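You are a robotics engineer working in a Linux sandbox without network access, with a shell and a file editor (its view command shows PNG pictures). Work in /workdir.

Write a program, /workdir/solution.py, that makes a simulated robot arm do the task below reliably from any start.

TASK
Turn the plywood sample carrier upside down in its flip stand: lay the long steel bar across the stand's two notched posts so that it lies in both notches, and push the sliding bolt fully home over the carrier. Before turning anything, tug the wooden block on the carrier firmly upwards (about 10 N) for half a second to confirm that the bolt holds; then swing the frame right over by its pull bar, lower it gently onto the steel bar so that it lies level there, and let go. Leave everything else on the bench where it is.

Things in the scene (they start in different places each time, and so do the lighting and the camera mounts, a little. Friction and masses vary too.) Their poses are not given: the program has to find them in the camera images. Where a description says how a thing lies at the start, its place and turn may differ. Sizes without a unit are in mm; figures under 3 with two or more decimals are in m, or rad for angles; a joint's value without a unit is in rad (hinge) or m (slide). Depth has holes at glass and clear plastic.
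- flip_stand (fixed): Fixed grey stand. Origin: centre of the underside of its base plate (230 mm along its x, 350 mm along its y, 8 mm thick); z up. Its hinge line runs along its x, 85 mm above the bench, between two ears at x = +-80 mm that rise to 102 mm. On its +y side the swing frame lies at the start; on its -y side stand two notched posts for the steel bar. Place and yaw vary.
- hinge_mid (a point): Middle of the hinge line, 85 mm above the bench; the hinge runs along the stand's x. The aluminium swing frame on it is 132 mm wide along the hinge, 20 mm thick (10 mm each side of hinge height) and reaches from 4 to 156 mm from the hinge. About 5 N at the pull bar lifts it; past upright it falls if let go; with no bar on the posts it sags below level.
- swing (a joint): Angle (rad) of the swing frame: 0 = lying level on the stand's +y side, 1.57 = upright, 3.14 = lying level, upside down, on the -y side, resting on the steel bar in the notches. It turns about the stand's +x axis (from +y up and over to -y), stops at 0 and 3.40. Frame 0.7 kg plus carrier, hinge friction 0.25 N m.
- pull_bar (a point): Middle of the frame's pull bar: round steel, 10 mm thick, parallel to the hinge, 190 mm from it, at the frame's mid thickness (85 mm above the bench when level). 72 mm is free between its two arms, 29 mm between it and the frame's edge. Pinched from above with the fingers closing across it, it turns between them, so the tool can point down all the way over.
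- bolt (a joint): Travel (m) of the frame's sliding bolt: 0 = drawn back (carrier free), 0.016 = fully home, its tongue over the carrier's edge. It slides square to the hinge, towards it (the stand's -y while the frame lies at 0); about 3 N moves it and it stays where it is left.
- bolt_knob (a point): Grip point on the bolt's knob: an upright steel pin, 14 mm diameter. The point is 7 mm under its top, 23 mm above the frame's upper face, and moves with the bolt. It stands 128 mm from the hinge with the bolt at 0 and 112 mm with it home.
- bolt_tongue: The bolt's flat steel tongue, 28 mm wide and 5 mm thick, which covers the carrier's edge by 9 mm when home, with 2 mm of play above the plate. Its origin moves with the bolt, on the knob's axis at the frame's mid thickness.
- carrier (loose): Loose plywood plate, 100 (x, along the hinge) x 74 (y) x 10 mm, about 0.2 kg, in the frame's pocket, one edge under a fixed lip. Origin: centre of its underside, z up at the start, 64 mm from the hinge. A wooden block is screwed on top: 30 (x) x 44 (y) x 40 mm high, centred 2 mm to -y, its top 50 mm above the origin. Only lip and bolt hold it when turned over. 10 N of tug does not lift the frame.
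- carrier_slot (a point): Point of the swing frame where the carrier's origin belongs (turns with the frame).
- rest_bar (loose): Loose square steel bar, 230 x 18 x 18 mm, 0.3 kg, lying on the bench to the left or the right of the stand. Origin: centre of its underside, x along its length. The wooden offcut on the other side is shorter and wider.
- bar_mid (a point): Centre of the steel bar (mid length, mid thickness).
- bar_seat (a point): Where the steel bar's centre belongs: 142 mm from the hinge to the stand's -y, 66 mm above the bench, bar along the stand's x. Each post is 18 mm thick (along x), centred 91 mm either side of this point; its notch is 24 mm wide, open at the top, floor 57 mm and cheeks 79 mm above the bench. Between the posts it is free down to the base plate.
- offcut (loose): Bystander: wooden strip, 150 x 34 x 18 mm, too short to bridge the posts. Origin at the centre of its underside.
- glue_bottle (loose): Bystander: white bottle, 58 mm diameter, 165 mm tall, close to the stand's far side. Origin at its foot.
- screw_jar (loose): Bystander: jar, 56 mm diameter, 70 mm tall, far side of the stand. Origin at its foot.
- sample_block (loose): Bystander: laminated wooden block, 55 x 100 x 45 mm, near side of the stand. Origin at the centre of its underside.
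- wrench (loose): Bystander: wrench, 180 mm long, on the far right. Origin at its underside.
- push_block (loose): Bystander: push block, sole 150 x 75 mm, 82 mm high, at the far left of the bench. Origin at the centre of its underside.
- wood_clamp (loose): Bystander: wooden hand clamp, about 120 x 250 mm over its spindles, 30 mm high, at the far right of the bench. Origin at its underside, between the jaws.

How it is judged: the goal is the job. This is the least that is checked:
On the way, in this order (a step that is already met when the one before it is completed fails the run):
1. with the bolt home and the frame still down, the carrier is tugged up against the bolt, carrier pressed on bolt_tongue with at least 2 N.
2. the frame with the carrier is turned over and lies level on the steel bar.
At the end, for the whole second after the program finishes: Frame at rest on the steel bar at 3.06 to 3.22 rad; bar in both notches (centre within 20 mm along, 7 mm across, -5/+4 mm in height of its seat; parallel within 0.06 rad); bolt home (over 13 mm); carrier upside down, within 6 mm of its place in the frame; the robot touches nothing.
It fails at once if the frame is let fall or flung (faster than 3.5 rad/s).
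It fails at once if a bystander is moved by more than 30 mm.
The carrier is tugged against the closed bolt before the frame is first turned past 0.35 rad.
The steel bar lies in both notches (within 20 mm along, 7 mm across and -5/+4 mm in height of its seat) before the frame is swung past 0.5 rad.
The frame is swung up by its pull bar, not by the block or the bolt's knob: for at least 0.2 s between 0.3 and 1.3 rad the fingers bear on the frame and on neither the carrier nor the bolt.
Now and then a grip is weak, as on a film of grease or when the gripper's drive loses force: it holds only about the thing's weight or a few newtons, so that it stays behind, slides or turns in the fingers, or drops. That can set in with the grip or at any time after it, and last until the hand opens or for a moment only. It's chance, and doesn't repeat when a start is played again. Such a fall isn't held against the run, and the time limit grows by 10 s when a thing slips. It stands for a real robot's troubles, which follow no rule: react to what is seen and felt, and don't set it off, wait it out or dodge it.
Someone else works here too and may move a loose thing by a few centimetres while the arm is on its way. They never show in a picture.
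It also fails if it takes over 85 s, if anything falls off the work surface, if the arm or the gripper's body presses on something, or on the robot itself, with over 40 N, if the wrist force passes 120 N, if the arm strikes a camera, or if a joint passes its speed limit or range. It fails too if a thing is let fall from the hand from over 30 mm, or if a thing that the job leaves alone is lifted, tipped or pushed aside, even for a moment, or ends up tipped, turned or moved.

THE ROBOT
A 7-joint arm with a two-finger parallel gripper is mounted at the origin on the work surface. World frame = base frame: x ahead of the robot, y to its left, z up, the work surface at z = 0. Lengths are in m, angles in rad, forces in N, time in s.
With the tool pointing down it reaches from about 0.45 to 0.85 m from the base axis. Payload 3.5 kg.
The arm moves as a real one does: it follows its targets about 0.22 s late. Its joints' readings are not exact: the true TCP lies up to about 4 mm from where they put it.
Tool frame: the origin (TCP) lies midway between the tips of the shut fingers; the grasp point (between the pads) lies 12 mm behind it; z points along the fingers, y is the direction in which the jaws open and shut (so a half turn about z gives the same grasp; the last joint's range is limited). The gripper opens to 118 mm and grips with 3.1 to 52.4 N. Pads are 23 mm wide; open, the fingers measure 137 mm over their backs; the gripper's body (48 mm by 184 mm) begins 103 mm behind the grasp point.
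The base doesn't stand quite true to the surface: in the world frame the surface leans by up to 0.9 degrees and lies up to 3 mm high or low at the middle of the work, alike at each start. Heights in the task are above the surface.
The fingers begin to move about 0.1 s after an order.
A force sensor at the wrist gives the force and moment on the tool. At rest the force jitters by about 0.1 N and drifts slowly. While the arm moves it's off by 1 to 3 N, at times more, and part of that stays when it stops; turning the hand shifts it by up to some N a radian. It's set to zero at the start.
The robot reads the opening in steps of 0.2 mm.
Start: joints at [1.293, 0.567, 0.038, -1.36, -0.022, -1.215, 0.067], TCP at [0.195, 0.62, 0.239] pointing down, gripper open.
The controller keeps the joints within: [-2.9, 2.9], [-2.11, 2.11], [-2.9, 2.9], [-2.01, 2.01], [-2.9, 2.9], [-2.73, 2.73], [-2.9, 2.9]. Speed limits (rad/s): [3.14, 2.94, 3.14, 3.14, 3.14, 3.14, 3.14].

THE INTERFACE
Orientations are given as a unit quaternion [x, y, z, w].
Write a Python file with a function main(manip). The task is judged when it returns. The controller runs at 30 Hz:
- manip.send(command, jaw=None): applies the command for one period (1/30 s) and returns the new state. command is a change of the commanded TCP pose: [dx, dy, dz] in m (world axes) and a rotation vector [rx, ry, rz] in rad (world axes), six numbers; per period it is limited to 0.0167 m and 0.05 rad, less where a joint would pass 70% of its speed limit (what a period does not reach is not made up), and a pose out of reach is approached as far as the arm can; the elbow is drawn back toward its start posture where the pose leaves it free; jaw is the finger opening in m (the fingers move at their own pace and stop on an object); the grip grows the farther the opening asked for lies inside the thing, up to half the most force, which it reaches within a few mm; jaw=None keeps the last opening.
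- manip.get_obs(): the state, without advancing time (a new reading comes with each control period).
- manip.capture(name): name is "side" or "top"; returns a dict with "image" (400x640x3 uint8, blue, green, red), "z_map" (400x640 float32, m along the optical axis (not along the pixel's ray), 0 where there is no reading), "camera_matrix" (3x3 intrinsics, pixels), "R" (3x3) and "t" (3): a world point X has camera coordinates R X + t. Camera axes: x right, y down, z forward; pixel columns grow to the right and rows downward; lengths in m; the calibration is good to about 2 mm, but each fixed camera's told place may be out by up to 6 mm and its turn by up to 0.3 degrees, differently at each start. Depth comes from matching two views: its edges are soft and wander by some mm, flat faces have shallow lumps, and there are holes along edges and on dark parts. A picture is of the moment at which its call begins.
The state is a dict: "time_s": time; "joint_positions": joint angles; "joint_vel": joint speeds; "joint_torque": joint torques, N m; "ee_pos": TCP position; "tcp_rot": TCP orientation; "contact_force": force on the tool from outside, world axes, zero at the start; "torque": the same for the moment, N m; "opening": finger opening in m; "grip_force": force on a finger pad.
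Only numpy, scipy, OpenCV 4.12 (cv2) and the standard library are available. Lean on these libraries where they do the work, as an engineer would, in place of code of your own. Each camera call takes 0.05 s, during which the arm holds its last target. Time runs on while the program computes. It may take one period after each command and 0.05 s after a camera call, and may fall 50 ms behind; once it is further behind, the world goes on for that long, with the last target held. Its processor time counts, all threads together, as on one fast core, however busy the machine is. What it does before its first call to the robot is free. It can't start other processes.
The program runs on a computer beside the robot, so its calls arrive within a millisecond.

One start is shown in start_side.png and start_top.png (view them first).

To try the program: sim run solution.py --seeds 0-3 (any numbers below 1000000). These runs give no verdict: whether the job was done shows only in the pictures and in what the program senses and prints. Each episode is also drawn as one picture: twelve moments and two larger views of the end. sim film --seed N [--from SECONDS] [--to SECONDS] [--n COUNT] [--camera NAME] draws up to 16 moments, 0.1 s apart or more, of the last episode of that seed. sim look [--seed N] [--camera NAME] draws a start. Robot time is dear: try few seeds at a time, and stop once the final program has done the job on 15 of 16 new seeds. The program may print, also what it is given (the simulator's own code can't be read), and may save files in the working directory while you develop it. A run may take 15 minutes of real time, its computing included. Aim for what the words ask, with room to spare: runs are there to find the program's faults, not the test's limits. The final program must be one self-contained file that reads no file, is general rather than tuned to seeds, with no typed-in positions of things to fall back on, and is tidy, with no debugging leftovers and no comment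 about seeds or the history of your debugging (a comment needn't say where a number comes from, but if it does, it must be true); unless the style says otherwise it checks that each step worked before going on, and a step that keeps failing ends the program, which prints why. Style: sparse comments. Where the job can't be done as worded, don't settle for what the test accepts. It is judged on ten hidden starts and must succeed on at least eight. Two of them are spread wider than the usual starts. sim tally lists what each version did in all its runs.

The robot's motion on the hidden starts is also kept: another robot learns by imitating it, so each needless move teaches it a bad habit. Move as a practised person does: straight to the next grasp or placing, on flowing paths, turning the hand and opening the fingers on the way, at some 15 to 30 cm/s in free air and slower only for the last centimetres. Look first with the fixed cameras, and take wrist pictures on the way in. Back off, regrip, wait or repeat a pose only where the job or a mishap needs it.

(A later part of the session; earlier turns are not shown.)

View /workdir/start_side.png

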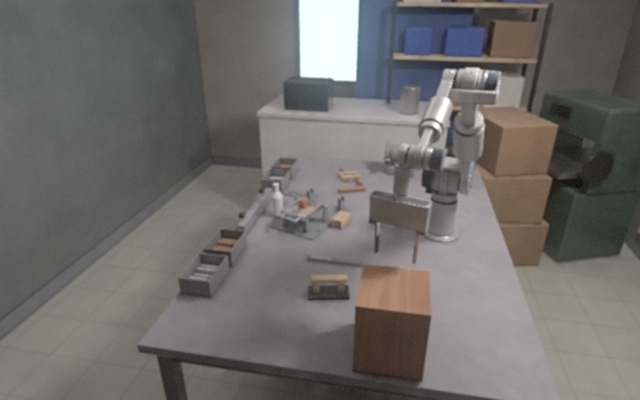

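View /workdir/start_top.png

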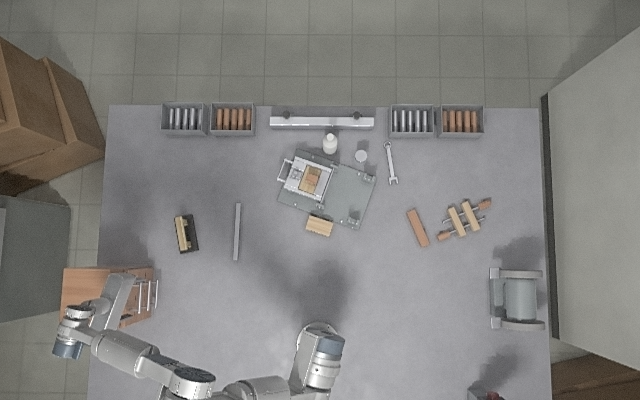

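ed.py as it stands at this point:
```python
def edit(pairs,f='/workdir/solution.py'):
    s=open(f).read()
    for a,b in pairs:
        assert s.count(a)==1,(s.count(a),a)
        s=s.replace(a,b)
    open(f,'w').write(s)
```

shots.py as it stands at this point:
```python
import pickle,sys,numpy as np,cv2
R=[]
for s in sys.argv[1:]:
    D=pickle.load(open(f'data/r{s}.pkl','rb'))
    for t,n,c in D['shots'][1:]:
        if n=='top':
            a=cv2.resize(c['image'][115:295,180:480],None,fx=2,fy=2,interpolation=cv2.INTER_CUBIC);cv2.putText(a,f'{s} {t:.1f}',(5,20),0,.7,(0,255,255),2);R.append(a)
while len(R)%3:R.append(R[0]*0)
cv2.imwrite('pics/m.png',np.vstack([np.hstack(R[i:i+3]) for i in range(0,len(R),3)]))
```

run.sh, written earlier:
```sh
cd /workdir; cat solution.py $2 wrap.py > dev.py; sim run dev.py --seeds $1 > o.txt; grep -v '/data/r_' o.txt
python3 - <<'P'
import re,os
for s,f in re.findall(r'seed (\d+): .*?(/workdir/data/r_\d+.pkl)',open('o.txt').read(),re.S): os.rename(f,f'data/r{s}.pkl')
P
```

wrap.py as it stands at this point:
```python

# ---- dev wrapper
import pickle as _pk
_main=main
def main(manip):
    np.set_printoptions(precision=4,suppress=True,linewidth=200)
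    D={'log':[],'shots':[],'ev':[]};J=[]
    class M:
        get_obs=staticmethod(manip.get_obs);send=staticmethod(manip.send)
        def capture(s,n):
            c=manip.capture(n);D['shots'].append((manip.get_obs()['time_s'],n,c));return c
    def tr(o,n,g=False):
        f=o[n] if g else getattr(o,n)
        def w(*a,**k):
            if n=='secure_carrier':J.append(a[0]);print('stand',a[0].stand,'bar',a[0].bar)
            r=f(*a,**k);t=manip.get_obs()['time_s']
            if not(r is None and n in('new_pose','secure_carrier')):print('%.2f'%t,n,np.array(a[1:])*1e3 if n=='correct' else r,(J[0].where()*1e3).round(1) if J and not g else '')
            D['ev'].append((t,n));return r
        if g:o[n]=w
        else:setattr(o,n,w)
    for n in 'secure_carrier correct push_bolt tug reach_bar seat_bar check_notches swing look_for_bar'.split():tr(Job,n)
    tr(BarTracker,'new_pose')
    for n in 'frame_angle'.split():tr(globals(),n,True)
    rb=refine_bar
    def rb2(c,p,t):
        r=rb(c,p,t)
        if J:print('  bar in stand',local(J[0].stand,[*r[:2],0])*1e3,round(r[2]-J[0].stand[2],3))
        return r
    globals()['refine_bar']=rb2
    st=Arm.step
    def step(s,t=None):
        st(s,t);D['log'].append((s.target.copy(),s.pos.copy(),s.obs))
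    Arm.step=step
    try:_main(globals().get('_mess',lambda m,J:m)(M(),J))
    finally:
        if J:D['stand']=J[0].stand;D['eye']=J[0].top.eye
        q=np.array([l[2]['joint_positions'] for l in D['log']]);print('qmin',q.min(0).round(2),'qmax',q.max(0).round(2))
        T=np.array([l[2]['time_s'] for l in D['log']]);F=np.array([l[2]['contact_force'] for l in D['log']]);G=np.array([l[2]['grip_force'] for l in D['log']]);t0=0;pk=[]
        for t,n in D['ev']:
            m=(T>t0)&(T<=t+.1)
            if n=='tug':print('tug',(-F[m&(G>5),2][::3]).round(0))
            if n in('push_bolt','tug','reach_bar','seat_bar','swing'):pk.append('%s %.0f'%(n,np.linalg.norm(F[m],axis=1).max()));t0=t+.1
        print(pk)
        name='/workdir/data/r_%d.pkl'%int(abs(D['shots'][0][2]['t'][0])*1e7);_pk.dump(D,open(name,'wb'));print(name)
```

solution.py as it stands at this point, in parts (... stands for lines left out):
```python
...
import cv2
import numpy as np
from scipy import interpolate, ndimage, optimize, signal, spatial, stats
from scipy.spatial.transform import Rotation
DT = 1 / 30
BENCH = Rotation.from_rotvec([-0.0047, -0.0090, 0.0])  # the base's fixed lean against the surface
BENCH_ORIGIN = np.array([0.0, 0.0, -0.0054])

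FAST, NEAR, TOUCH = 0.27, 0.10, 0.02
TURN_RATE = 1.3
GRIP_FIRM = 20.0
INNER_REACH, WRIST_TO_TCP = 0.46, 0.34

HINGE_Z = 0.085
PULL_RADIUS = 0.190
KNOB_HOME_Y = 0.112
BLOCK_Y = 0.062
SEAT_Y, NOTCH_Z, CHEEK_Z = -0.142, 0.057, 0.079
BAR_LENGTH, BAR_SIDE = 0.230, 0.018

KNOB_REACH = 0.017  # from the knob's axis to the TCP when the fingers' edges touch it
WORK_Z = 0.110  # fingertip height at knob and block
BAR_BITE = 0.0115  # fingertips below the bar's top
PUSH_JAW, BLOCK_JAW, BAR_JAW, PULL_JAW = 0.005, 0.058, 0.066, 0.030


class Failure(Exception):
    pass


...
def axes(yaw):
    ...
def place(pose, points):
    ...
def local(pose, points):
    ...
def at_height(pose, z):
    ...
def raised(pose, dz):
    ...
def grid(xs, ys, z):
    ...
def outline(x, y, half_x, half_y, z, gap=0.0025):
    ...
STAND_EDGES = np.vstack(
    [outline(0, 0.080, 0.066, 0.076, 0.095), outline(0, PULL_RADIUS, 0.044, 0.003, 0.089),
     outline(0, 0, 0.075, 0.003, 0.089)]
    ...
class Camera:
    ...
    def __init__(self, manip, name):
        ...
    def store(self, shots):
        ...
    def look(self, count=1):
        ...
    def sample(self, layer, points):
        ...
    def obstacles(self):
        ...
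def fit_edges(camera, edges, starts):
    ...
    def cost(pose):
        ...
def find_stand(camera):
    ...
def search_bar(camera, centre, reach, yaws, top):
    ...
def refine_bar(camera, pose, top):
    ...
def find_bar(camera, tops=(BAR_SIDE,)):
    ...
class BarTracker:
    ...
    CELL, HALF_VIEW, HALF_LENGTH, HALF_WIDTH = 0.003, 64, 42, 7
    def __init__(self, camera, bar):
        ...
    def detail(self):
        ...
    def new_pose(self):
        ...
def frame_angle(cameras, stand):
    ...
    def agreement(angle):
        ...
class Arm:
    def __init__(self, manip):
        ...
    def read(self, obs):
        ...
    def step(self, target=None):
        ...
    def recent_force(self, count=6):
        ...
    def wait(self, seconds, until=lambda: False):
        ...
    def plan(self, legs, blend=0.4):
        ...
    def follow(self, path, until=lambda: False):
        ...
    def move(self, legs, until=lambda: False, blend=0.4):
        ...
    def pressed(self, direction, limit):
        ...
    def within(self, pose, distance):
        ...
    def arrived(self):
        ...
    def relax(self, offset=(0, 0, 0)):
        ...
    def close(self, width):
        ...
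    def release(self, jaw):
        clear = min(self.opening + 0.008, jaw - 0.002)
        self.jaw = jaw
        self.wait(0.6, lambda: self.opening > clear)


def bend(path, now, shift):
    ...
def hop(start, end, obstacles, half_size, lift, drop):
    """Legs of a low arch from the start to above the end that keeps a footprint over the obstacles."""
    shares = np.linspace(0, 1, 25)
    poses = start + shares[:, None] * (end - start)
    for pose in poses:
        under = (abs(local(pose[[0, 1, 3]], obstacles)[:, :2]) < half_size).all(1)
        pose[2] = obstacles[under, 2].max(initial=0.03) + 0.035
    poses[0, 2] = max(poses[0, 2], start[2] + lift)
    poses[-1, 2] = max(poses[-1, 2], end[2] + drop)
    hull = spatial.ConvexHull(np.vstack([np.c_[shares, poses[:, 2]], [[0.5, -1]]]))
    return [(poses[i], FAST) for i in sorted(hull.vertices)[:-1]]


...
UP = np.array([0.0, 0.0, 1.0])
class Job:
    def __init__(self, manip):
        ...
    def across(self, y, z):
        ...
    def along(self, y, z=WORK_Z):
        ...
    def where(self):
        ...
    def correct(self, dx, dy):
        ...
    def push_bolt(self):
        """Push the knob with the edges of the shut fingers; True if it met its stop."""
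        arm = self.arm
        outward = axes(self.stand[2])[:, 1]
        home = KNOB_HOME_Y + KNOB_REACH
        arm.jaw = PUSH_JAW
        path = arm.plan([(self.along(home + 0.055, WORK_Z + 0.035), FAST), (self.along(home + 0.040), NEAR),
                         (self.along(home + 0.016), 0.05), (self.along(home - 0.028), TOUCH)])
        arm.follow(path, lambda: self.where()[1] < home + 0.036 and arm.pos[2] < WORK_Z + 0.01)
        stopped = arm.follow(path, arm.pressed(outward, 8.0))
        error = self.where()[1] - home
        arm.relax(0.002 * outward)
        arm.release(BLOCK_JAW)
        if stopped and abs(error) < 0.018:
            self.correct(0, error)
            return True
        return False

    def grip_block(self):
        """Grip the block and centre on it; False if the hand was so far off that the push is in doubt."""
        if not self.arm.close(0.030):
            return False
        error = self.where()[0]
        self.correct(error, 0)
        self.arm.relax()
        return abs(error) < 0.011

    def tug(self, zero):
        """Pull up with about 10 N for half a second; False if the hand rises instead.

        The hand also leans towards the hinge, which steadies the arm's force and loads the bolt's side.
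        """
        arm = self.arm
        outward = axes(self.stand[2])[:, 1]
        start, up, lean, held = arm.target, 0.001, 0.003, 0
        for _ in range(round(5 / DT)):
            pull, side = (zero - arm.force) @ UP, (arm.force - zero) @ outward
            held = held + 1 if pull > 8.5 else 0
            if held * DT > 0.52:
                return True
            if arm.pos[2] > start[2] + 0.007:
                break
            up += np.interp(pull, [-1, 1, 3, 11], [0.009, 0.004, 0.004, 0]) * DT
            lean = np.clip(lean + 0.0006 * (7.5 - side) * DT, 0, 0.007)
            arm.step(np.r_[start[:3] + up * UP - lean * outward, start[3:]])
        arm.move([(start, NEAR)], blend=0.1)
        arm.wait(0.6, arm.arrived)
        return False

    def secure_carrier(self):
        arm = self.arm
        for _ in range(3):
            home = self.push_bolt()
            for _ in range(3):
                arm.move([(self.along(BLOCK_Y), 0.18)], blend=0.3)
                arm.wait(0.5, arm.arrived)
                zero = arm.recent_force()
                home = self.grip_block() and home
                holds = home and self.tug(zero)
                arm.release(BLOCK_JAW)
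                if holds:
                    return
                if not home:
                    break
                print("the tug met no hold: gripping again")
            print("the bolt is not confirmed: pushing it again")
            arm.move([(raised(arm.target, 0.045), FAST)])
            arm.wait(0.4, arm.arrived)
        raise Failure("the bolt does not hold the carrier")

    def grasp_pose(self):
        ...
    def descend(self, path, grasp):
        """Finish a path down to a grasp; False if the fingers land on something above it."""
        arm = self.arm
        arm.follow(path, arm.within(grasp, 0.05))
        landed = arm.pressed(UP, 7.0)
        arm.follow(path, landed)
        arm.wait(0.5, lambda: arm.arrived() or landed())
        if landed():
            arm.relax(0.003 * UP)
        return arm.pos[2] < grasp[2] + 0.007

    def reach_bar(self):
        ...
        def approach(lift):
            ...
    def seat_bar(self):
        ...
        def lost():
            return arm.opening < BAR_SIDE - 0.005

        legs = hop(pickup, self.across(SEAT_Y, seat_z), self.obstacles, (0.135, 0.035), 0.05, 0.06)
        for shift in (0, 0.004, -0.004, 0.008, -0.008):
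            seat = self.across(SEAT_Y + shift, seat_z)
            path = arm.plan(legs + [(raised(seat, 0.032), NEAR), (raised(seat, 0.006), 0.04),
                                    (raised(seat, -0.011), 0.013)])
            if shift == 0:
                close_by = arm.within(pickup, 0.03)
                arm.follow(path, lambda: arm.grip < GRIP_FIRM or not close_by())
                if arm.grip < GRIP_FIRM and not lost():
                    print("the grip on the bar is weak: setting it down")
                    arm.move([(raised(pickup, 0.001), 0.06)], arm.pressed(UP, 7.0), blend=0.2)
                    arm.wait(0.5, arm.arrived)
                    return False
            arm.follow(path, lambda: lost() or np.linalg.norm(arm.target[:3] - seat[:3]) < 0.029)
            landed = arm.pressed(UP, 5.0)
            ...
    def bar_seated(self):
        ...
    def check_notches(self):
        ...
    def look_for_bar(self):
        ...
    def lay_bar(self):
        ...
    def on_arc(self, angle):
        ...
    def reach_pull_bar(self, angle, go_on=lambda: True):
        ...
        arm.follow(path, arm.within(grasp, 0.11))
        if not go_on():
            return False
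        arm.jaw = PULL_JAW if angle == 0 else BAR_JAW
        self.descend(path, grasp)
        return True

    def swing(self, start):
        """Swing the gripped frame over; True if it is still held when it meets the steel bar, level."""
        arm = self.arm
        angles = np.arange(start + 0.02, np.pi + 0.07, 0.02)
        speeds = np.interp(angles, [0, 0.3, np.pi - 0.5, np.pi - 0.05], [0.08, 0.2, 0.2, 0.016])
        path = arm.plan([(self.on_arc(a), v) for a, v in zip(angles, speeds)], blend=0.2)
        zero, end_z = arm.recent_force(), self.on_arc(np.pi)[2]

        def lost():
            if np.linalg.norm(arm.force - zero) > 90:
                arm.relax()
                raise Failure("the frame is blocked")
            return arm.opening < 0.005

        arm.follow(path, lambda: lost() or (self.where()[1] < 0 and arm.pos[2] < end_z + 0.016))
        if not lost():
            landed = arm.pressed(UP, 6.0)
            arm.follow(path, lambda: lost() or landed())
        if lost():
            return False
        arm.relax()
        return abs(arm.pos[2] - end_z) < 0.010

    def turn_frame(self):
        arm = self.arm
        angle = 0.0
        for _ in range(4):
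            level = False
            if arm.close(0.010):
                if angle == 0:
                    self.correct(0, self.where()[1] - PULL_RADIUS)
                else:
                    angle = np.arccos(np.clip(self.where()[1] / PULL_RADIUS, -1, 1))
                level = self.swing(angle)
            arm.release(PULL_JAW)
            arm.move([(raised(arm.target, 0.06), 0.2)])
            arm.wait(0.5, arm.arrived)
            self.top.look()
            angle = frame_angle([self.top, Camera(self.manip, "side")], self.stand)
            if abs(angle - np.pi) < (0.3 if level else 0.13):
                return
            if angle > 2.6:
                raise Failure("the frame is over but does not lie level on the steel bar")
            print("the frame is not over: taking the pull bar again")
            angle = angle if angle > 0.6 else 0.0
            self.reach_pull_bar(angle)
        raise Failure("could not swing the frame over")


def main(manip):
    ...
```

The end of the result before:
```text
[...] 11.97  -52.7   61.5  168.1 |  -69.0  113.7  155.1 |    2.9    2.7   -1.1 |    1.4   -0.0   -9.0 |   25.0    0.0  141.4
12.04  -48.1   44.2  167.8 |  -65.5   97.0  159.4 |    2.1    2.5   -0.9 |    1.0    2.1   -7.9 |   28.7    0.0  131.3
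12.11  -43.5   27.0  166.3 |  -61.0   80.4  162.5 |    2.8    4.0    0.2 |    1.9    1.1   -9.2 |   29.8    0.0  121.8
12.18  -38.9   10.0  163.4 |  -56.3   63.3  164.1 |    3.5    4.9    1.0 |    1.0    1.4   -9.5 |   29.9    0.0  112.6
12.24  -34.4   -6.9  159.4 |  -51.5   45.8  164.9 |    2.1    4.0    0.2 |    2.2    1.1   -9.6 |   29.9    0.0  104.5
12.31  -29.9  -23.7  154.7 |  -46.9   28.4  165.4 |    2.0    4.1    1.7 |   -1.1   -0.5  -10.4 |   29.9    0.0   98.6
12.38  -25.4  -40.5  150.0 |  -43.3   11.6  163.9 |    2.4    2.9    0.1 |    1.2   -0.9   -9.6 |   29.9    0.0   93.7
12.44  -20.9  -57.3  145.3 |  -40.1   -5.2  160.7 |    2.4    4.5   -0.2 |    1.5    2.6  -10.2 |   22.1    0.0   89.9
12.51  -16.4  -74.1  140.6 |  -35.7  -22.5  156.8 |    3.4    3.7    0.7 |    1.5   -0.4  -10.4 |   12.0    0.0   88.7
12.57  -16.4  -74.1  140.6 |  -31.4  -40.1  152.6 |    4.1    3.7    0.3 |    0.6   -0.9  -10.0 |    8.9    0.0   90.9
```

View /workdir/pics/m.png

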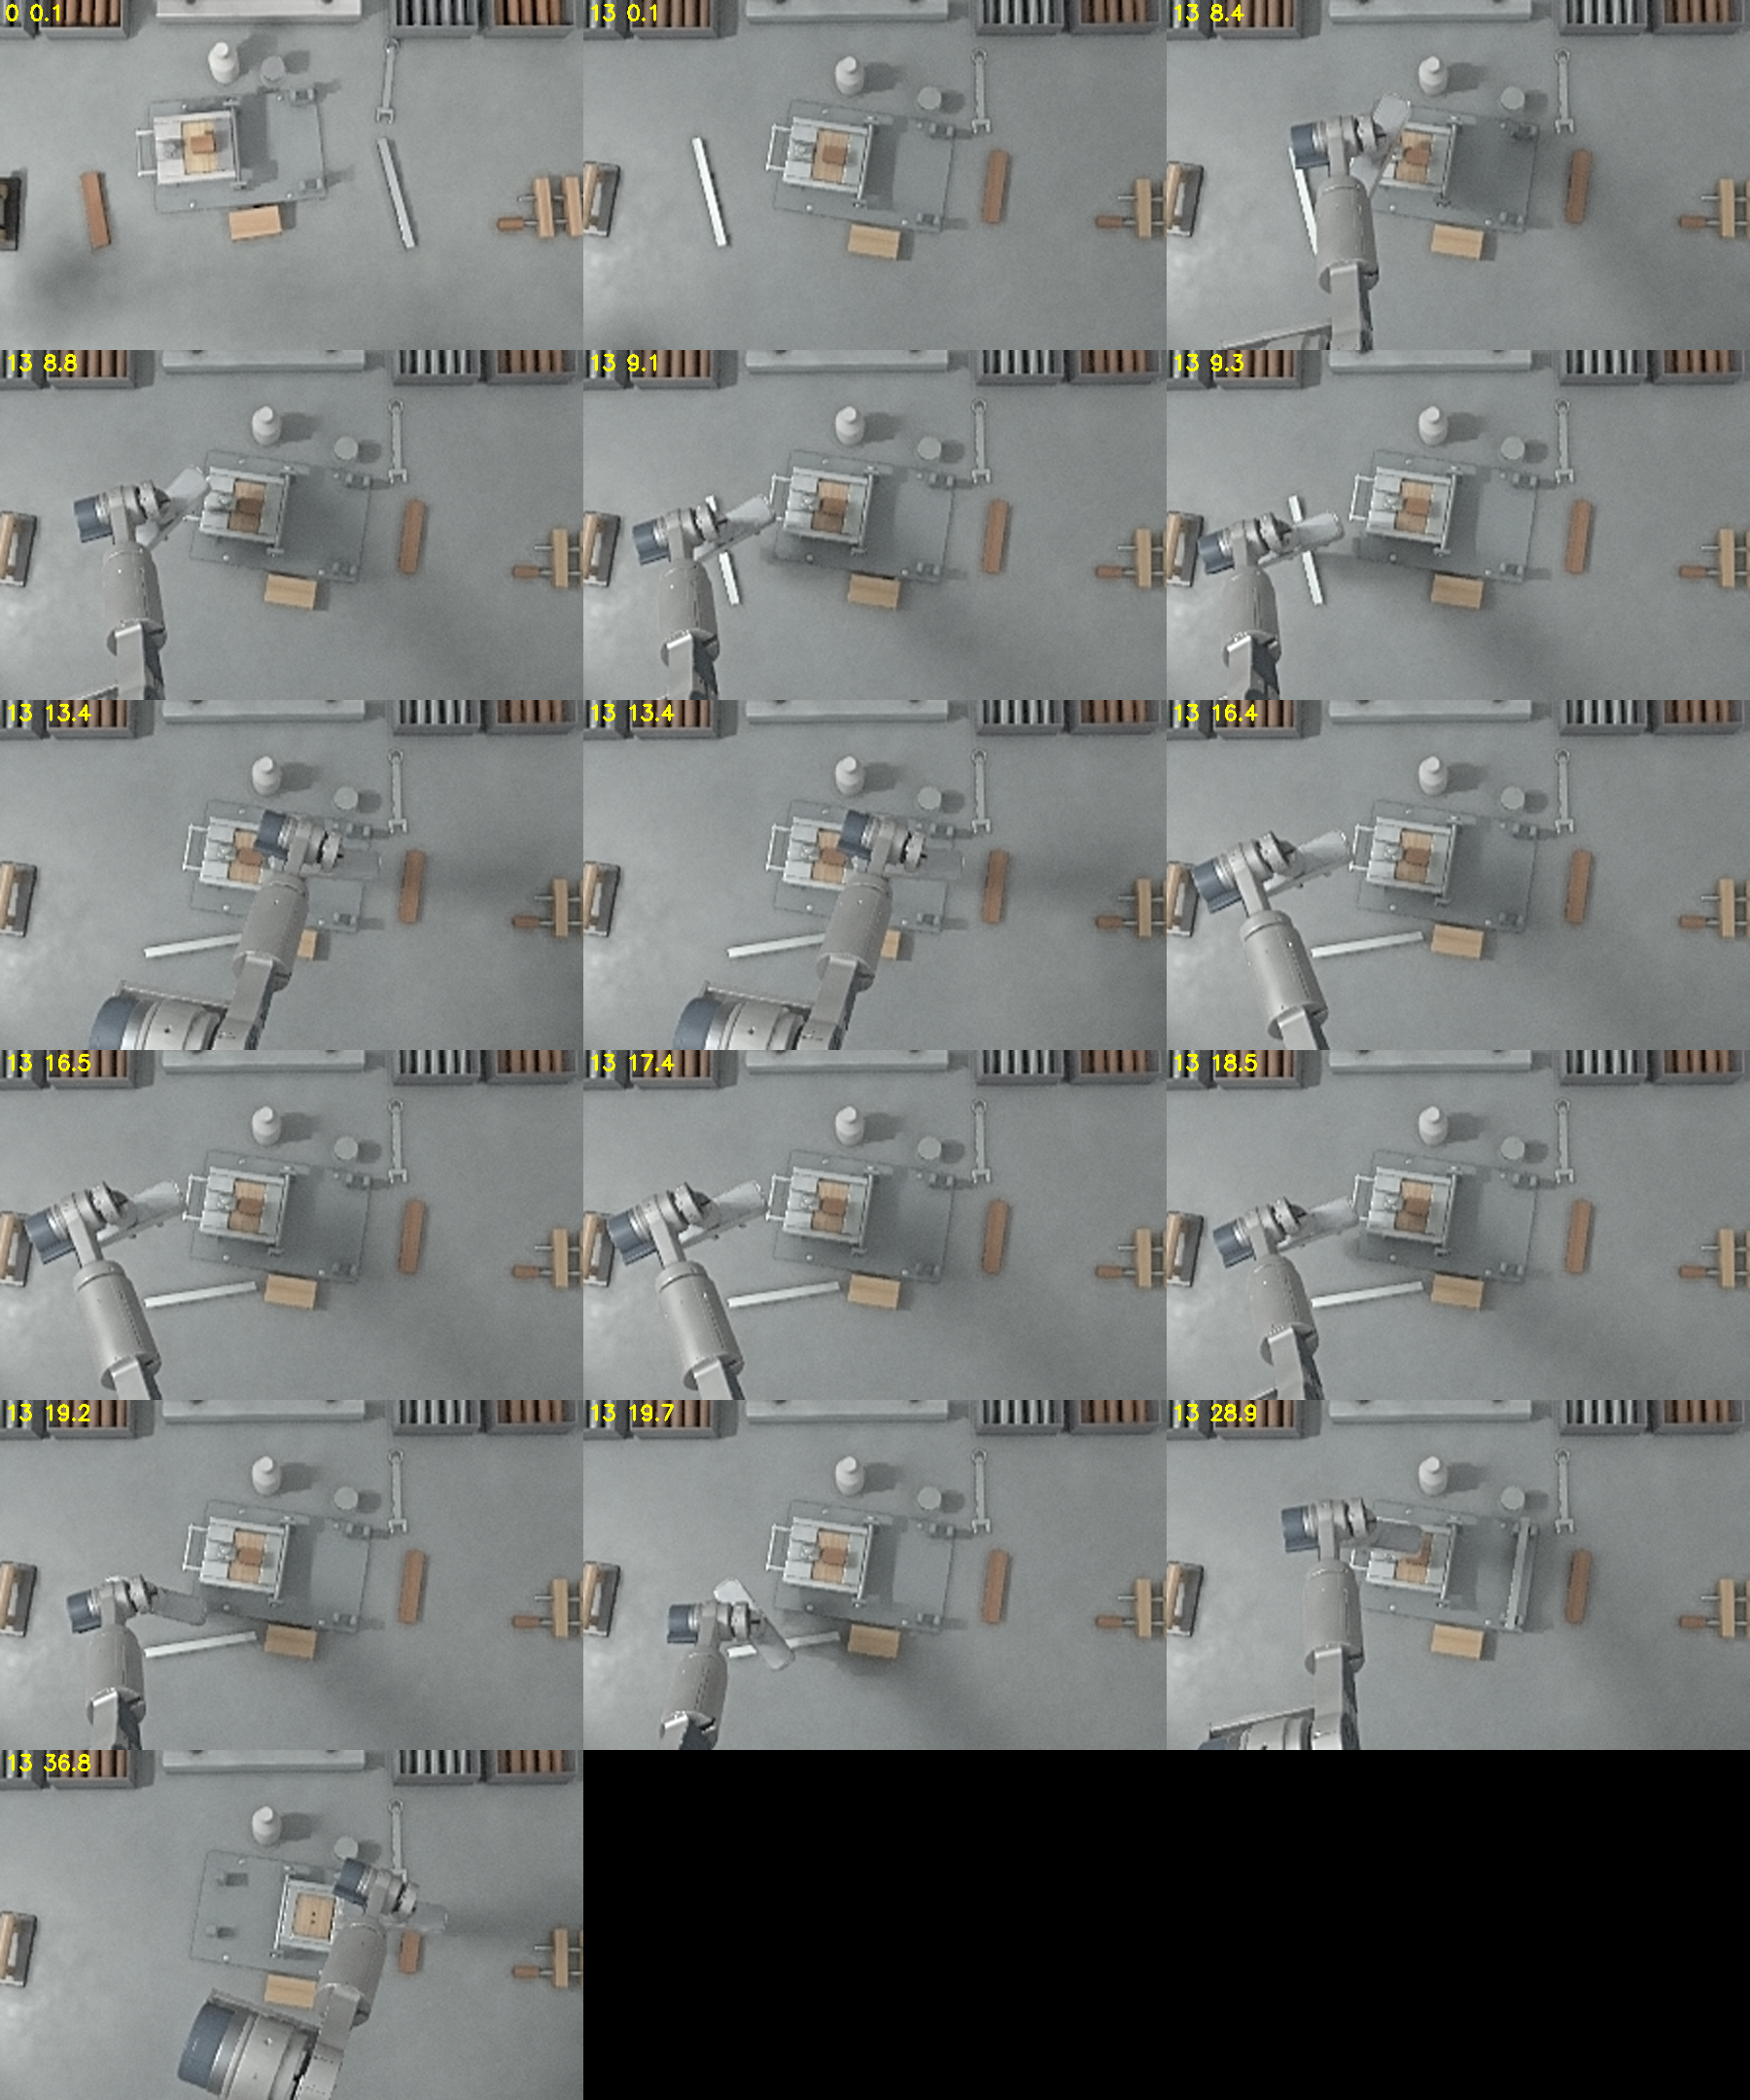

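```bash
cd /workdir; python3 - <<'E'
from ed import edit
s=open('solution.py').read()
def between(a,b): i=s.index(a); return s[i:s.index(b,i)]
edit([("0.005, 0.058, 0.066","0.005, 0.062, 0.066"),
(between("        arm.release(BLOCK_JAW)\n        if stopped","    def grip_block"),'''        if stopped and abs(error) < 0.018:
            self.correct(0, error)
            arm.release(BLOCK_JAW)
            return True
        arm.release(BLOCK_JAW + 0.030)
        return False

'''),
('''                arm.move([(self.along(BLOCK_Y), 0.18)], blend=0.3)
''','''                blocked = arm.pressed(axes(self.stand[2])[:, 1], 20.0)
                if arm.move([(self.along(BLOCK_Y), 0.18)], blocked, blend=0.3):
                    arm.relax()
                    break
'''),
("if arm.pos[2] > start[2] + 0.007:","if arm.pos[2] > start[2] + 0.007 or arm.grip < GRIP_FIRM:"),
("False if the hand rises instead.","False if the grip or the carrier gives way."),
('''    for pose in poses:
        under''','''    radii = np.linalg.norm(poses[:, :2], axis=1)
    least = np.minimum(np.interp(shares, [0, 1], radii[[0, -1]]), INNER_REACH)
    poses[:, :2] *= np.maximum(least / radii, 1)[:, None]
    for pose in poses:
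        under'''),
(between("    hull = spatial","\n\n# ----"),'''    peaks = np.sort(spatial.ConvexHull(np.vstack([np.c_[shares, poses[:, 2]], [[0.5, -1]]])).vertices)[:-1]
    poses[:, 2] = np.interp(shares, shares[peaks], poses[peaks, 2])
    return [(pose, FAST) for pose in poses]
'''),
("landed = arm.pressed(UP, 5.0)","landed = arm.pressed(UP, 8.0)"),
('''            arm.relax(0.003 * UP)
        return arm.pos[2] < grasp[2] + 0.007''','''            arm.relax(0.003 * UP)
        elif not arm.wait(0.7, arm.arrived):
            arm.target = np.r_[arm.pos, arm.target[3:]]  # out of reach: the controller dropped the rest
        return arm.within(grasp, 0.007)()'''),
(between("    def swing(","            arm.release(PULL_JAW)\n            arm.move"),'''    def arc(self, start):
        angles = np.arange(start + 0.02, np.pi + 0.07, 0.02)
        speeds = np.interp(angles, [0, 0.3, np.pi - 0.45, np.pi - 0.03], [0.08, 0.2, 0.2, 0.016])
        return self.arm.plan([(self.on_arc(a), v) for a, v in zip(angles, speeds)], blend=0.2)

    def held_angle(self):
        return np.arccos(np.clip(self.where()[1] / PULL_RADIUS, -1, 1))

    def swing(self, lying):
        """Grip the pull bar and swing the frame over; True if it is still held when it meets the steel bar, level."""
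        arm = self.arm
        zero, end_z = arm.recent_force(), self.on_arc(np.pi)[2]
        if not arm.close(PULL_SIDE):
            return False
        if lying:
            self.correct(0, self.where()[1] - PULL_RADIUS)

        def ended():
            load = arm.force - zero
            if np.linalg.norm(load) > 90:
                arm.relax()
                raise Failure("the frame is blocked")
            landed = self.where()[1] < 0 and arm.pos[2] < end_z + 0.035 and load[2] > 7
            return landed or arm.opening < PULL_SIDE / 2

        def weak_at_top():
            return arm.grip < GRIP_FIRM and abs(local(self.stand, arm.target[:3])[1]) < 0.03

        path = self.arc(0.0 if lying else self.held_angle())
        arm.follow(path, lambda: ended() or weak_at_top())
        if weak_at_top() and not ended():
            print("the grip on the pull bar is weak: renewing it while the frame is balanced")
            arm.wait(0.6, arm.arrived)
            arm.release(PULL_JAW)
            arm.close(PULL_SIDE)
            path = self.arc(self.held_angle())
        if not ended():
            arm.follow(path, ended)
        if arm.opening < PULL_SIDE / 2:
            return False
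        arm.relax()
        return abs(arm.pos[2] - end_z) < 0.011

    def turn_frame(self):
        arm = self.arm
        angle = 0.0
        for _ in range(4):
            level = self.swing(angle == 0)
'''),
("PULL_RADIUS = 0.190\n","PULL_RADIUS, PULL_SIDE = 0.190, 0.010\n"),
("        self.jaw = jaw\n        self.wait(0.6","        self.jaw = jaw\n        self.wait(0.6"),
])
edit([("'correct' else r,","'correct' else r,")],'wrap.py')
E
bash run.sh 0 f1.py; python3 shots.py 0
```

View /workdir/pics/m.png

```text
seed 0: stopped at 45.58 s: the force at the wrist passed 120 N (45.58 s, 4.82 s of it while the program computed)
  peaks (forces smoothed over 0.04 s; joint_speed as a share of its limit): {'wrist_N': 125.66, 'joint_speed': 0.53}
  printed:
    stand [0.5959 0.0463 0.0821] bar [ 0.5052 -0.2791  0.018   0.2335 -0.    ]
    0.53 correct [13.  5.] [-363.5  598.1  245. ]
    6.30 push_bolt False [  3.2 101.6 110.3]
    7.43 correct [-15.6732   0.    ] [  0.   62.6 109.2]
    the bolt is not confirmed: pushing it again
    11.23 correct [ 0.     -5.9284] [  0.1 129.  110. ]
    11.43 push_bolt True [  1.2 128.5 110.1]
    12.73 correct [0.1057 0.    ] [  0.   62.7 110. ]
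    14.10 tug True [  0.1  61.7 112. ]
    14.30 correct [0. 0.] [ -0.   59.7 112.9]
    17.23 reach_bar True [-116.3 -316.6    9.7]
    INJECT bar [-0.068 -0.239  0.088]
    19.40 seat_bar False [  -1.6 -144.6  101.5]
      bar in stand [ 267.3932 -164.3714    0.    ] -1.653
    21.43 look_for_bar None [  -0.7 -141.6  156.3]
    the bar is not in the notches: taking it again
    24.50 reach_bar True [ 271.2 -165.6   44.7]
      bar in stand [ -30.8499 -211.9234    0.    ] 0.025
    27.61 look_for_bar None [ 269.8 -165.4  156.4]
    the bar is not in the notches: taking it again
    30.44 reach_bar True [ -30.5 -211.3   10.1]
      bar in stand [ 267.5411 -162.2243    0.    ] -1.654
    33.64 look_for_bar None [ -32.5 -213.   157. ]
    the bar is not in the notches: taking it again
    36.74 reach_bar True [ 271.5 -163.5   44.3]
      bar in stand [ -31.4575 -195.6875    0.    ] 0.042
    43.58 look_for_bar None [-88.5 219.6 229.8]
    the bar is not in the notches: taking it again
    INJECT pull [-0.056  0.021  0.096]
    qmin [-0.33  0.39 -0.29 -1.84 -0.35 -1.75 -1.61] qmax [ 1.29  1.2   0.44 -0.21  0.27 -0.64  0.07]
    tug [-0.  0.  1.  3.  5.  5.  6.  5.  6.  9. 10. 10. 11. 11. 11. 11.]
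    ['push_bolt 14', 'push_bolt 68', 'tug 15', 'reach_bar 10', 'seat_bar 24', 'reach_bar 11', 'reach_bar 29', 'reach_bar 94']
seed 0 drawn, picture: /workdir/pics/film_33_0.png
1 run
```

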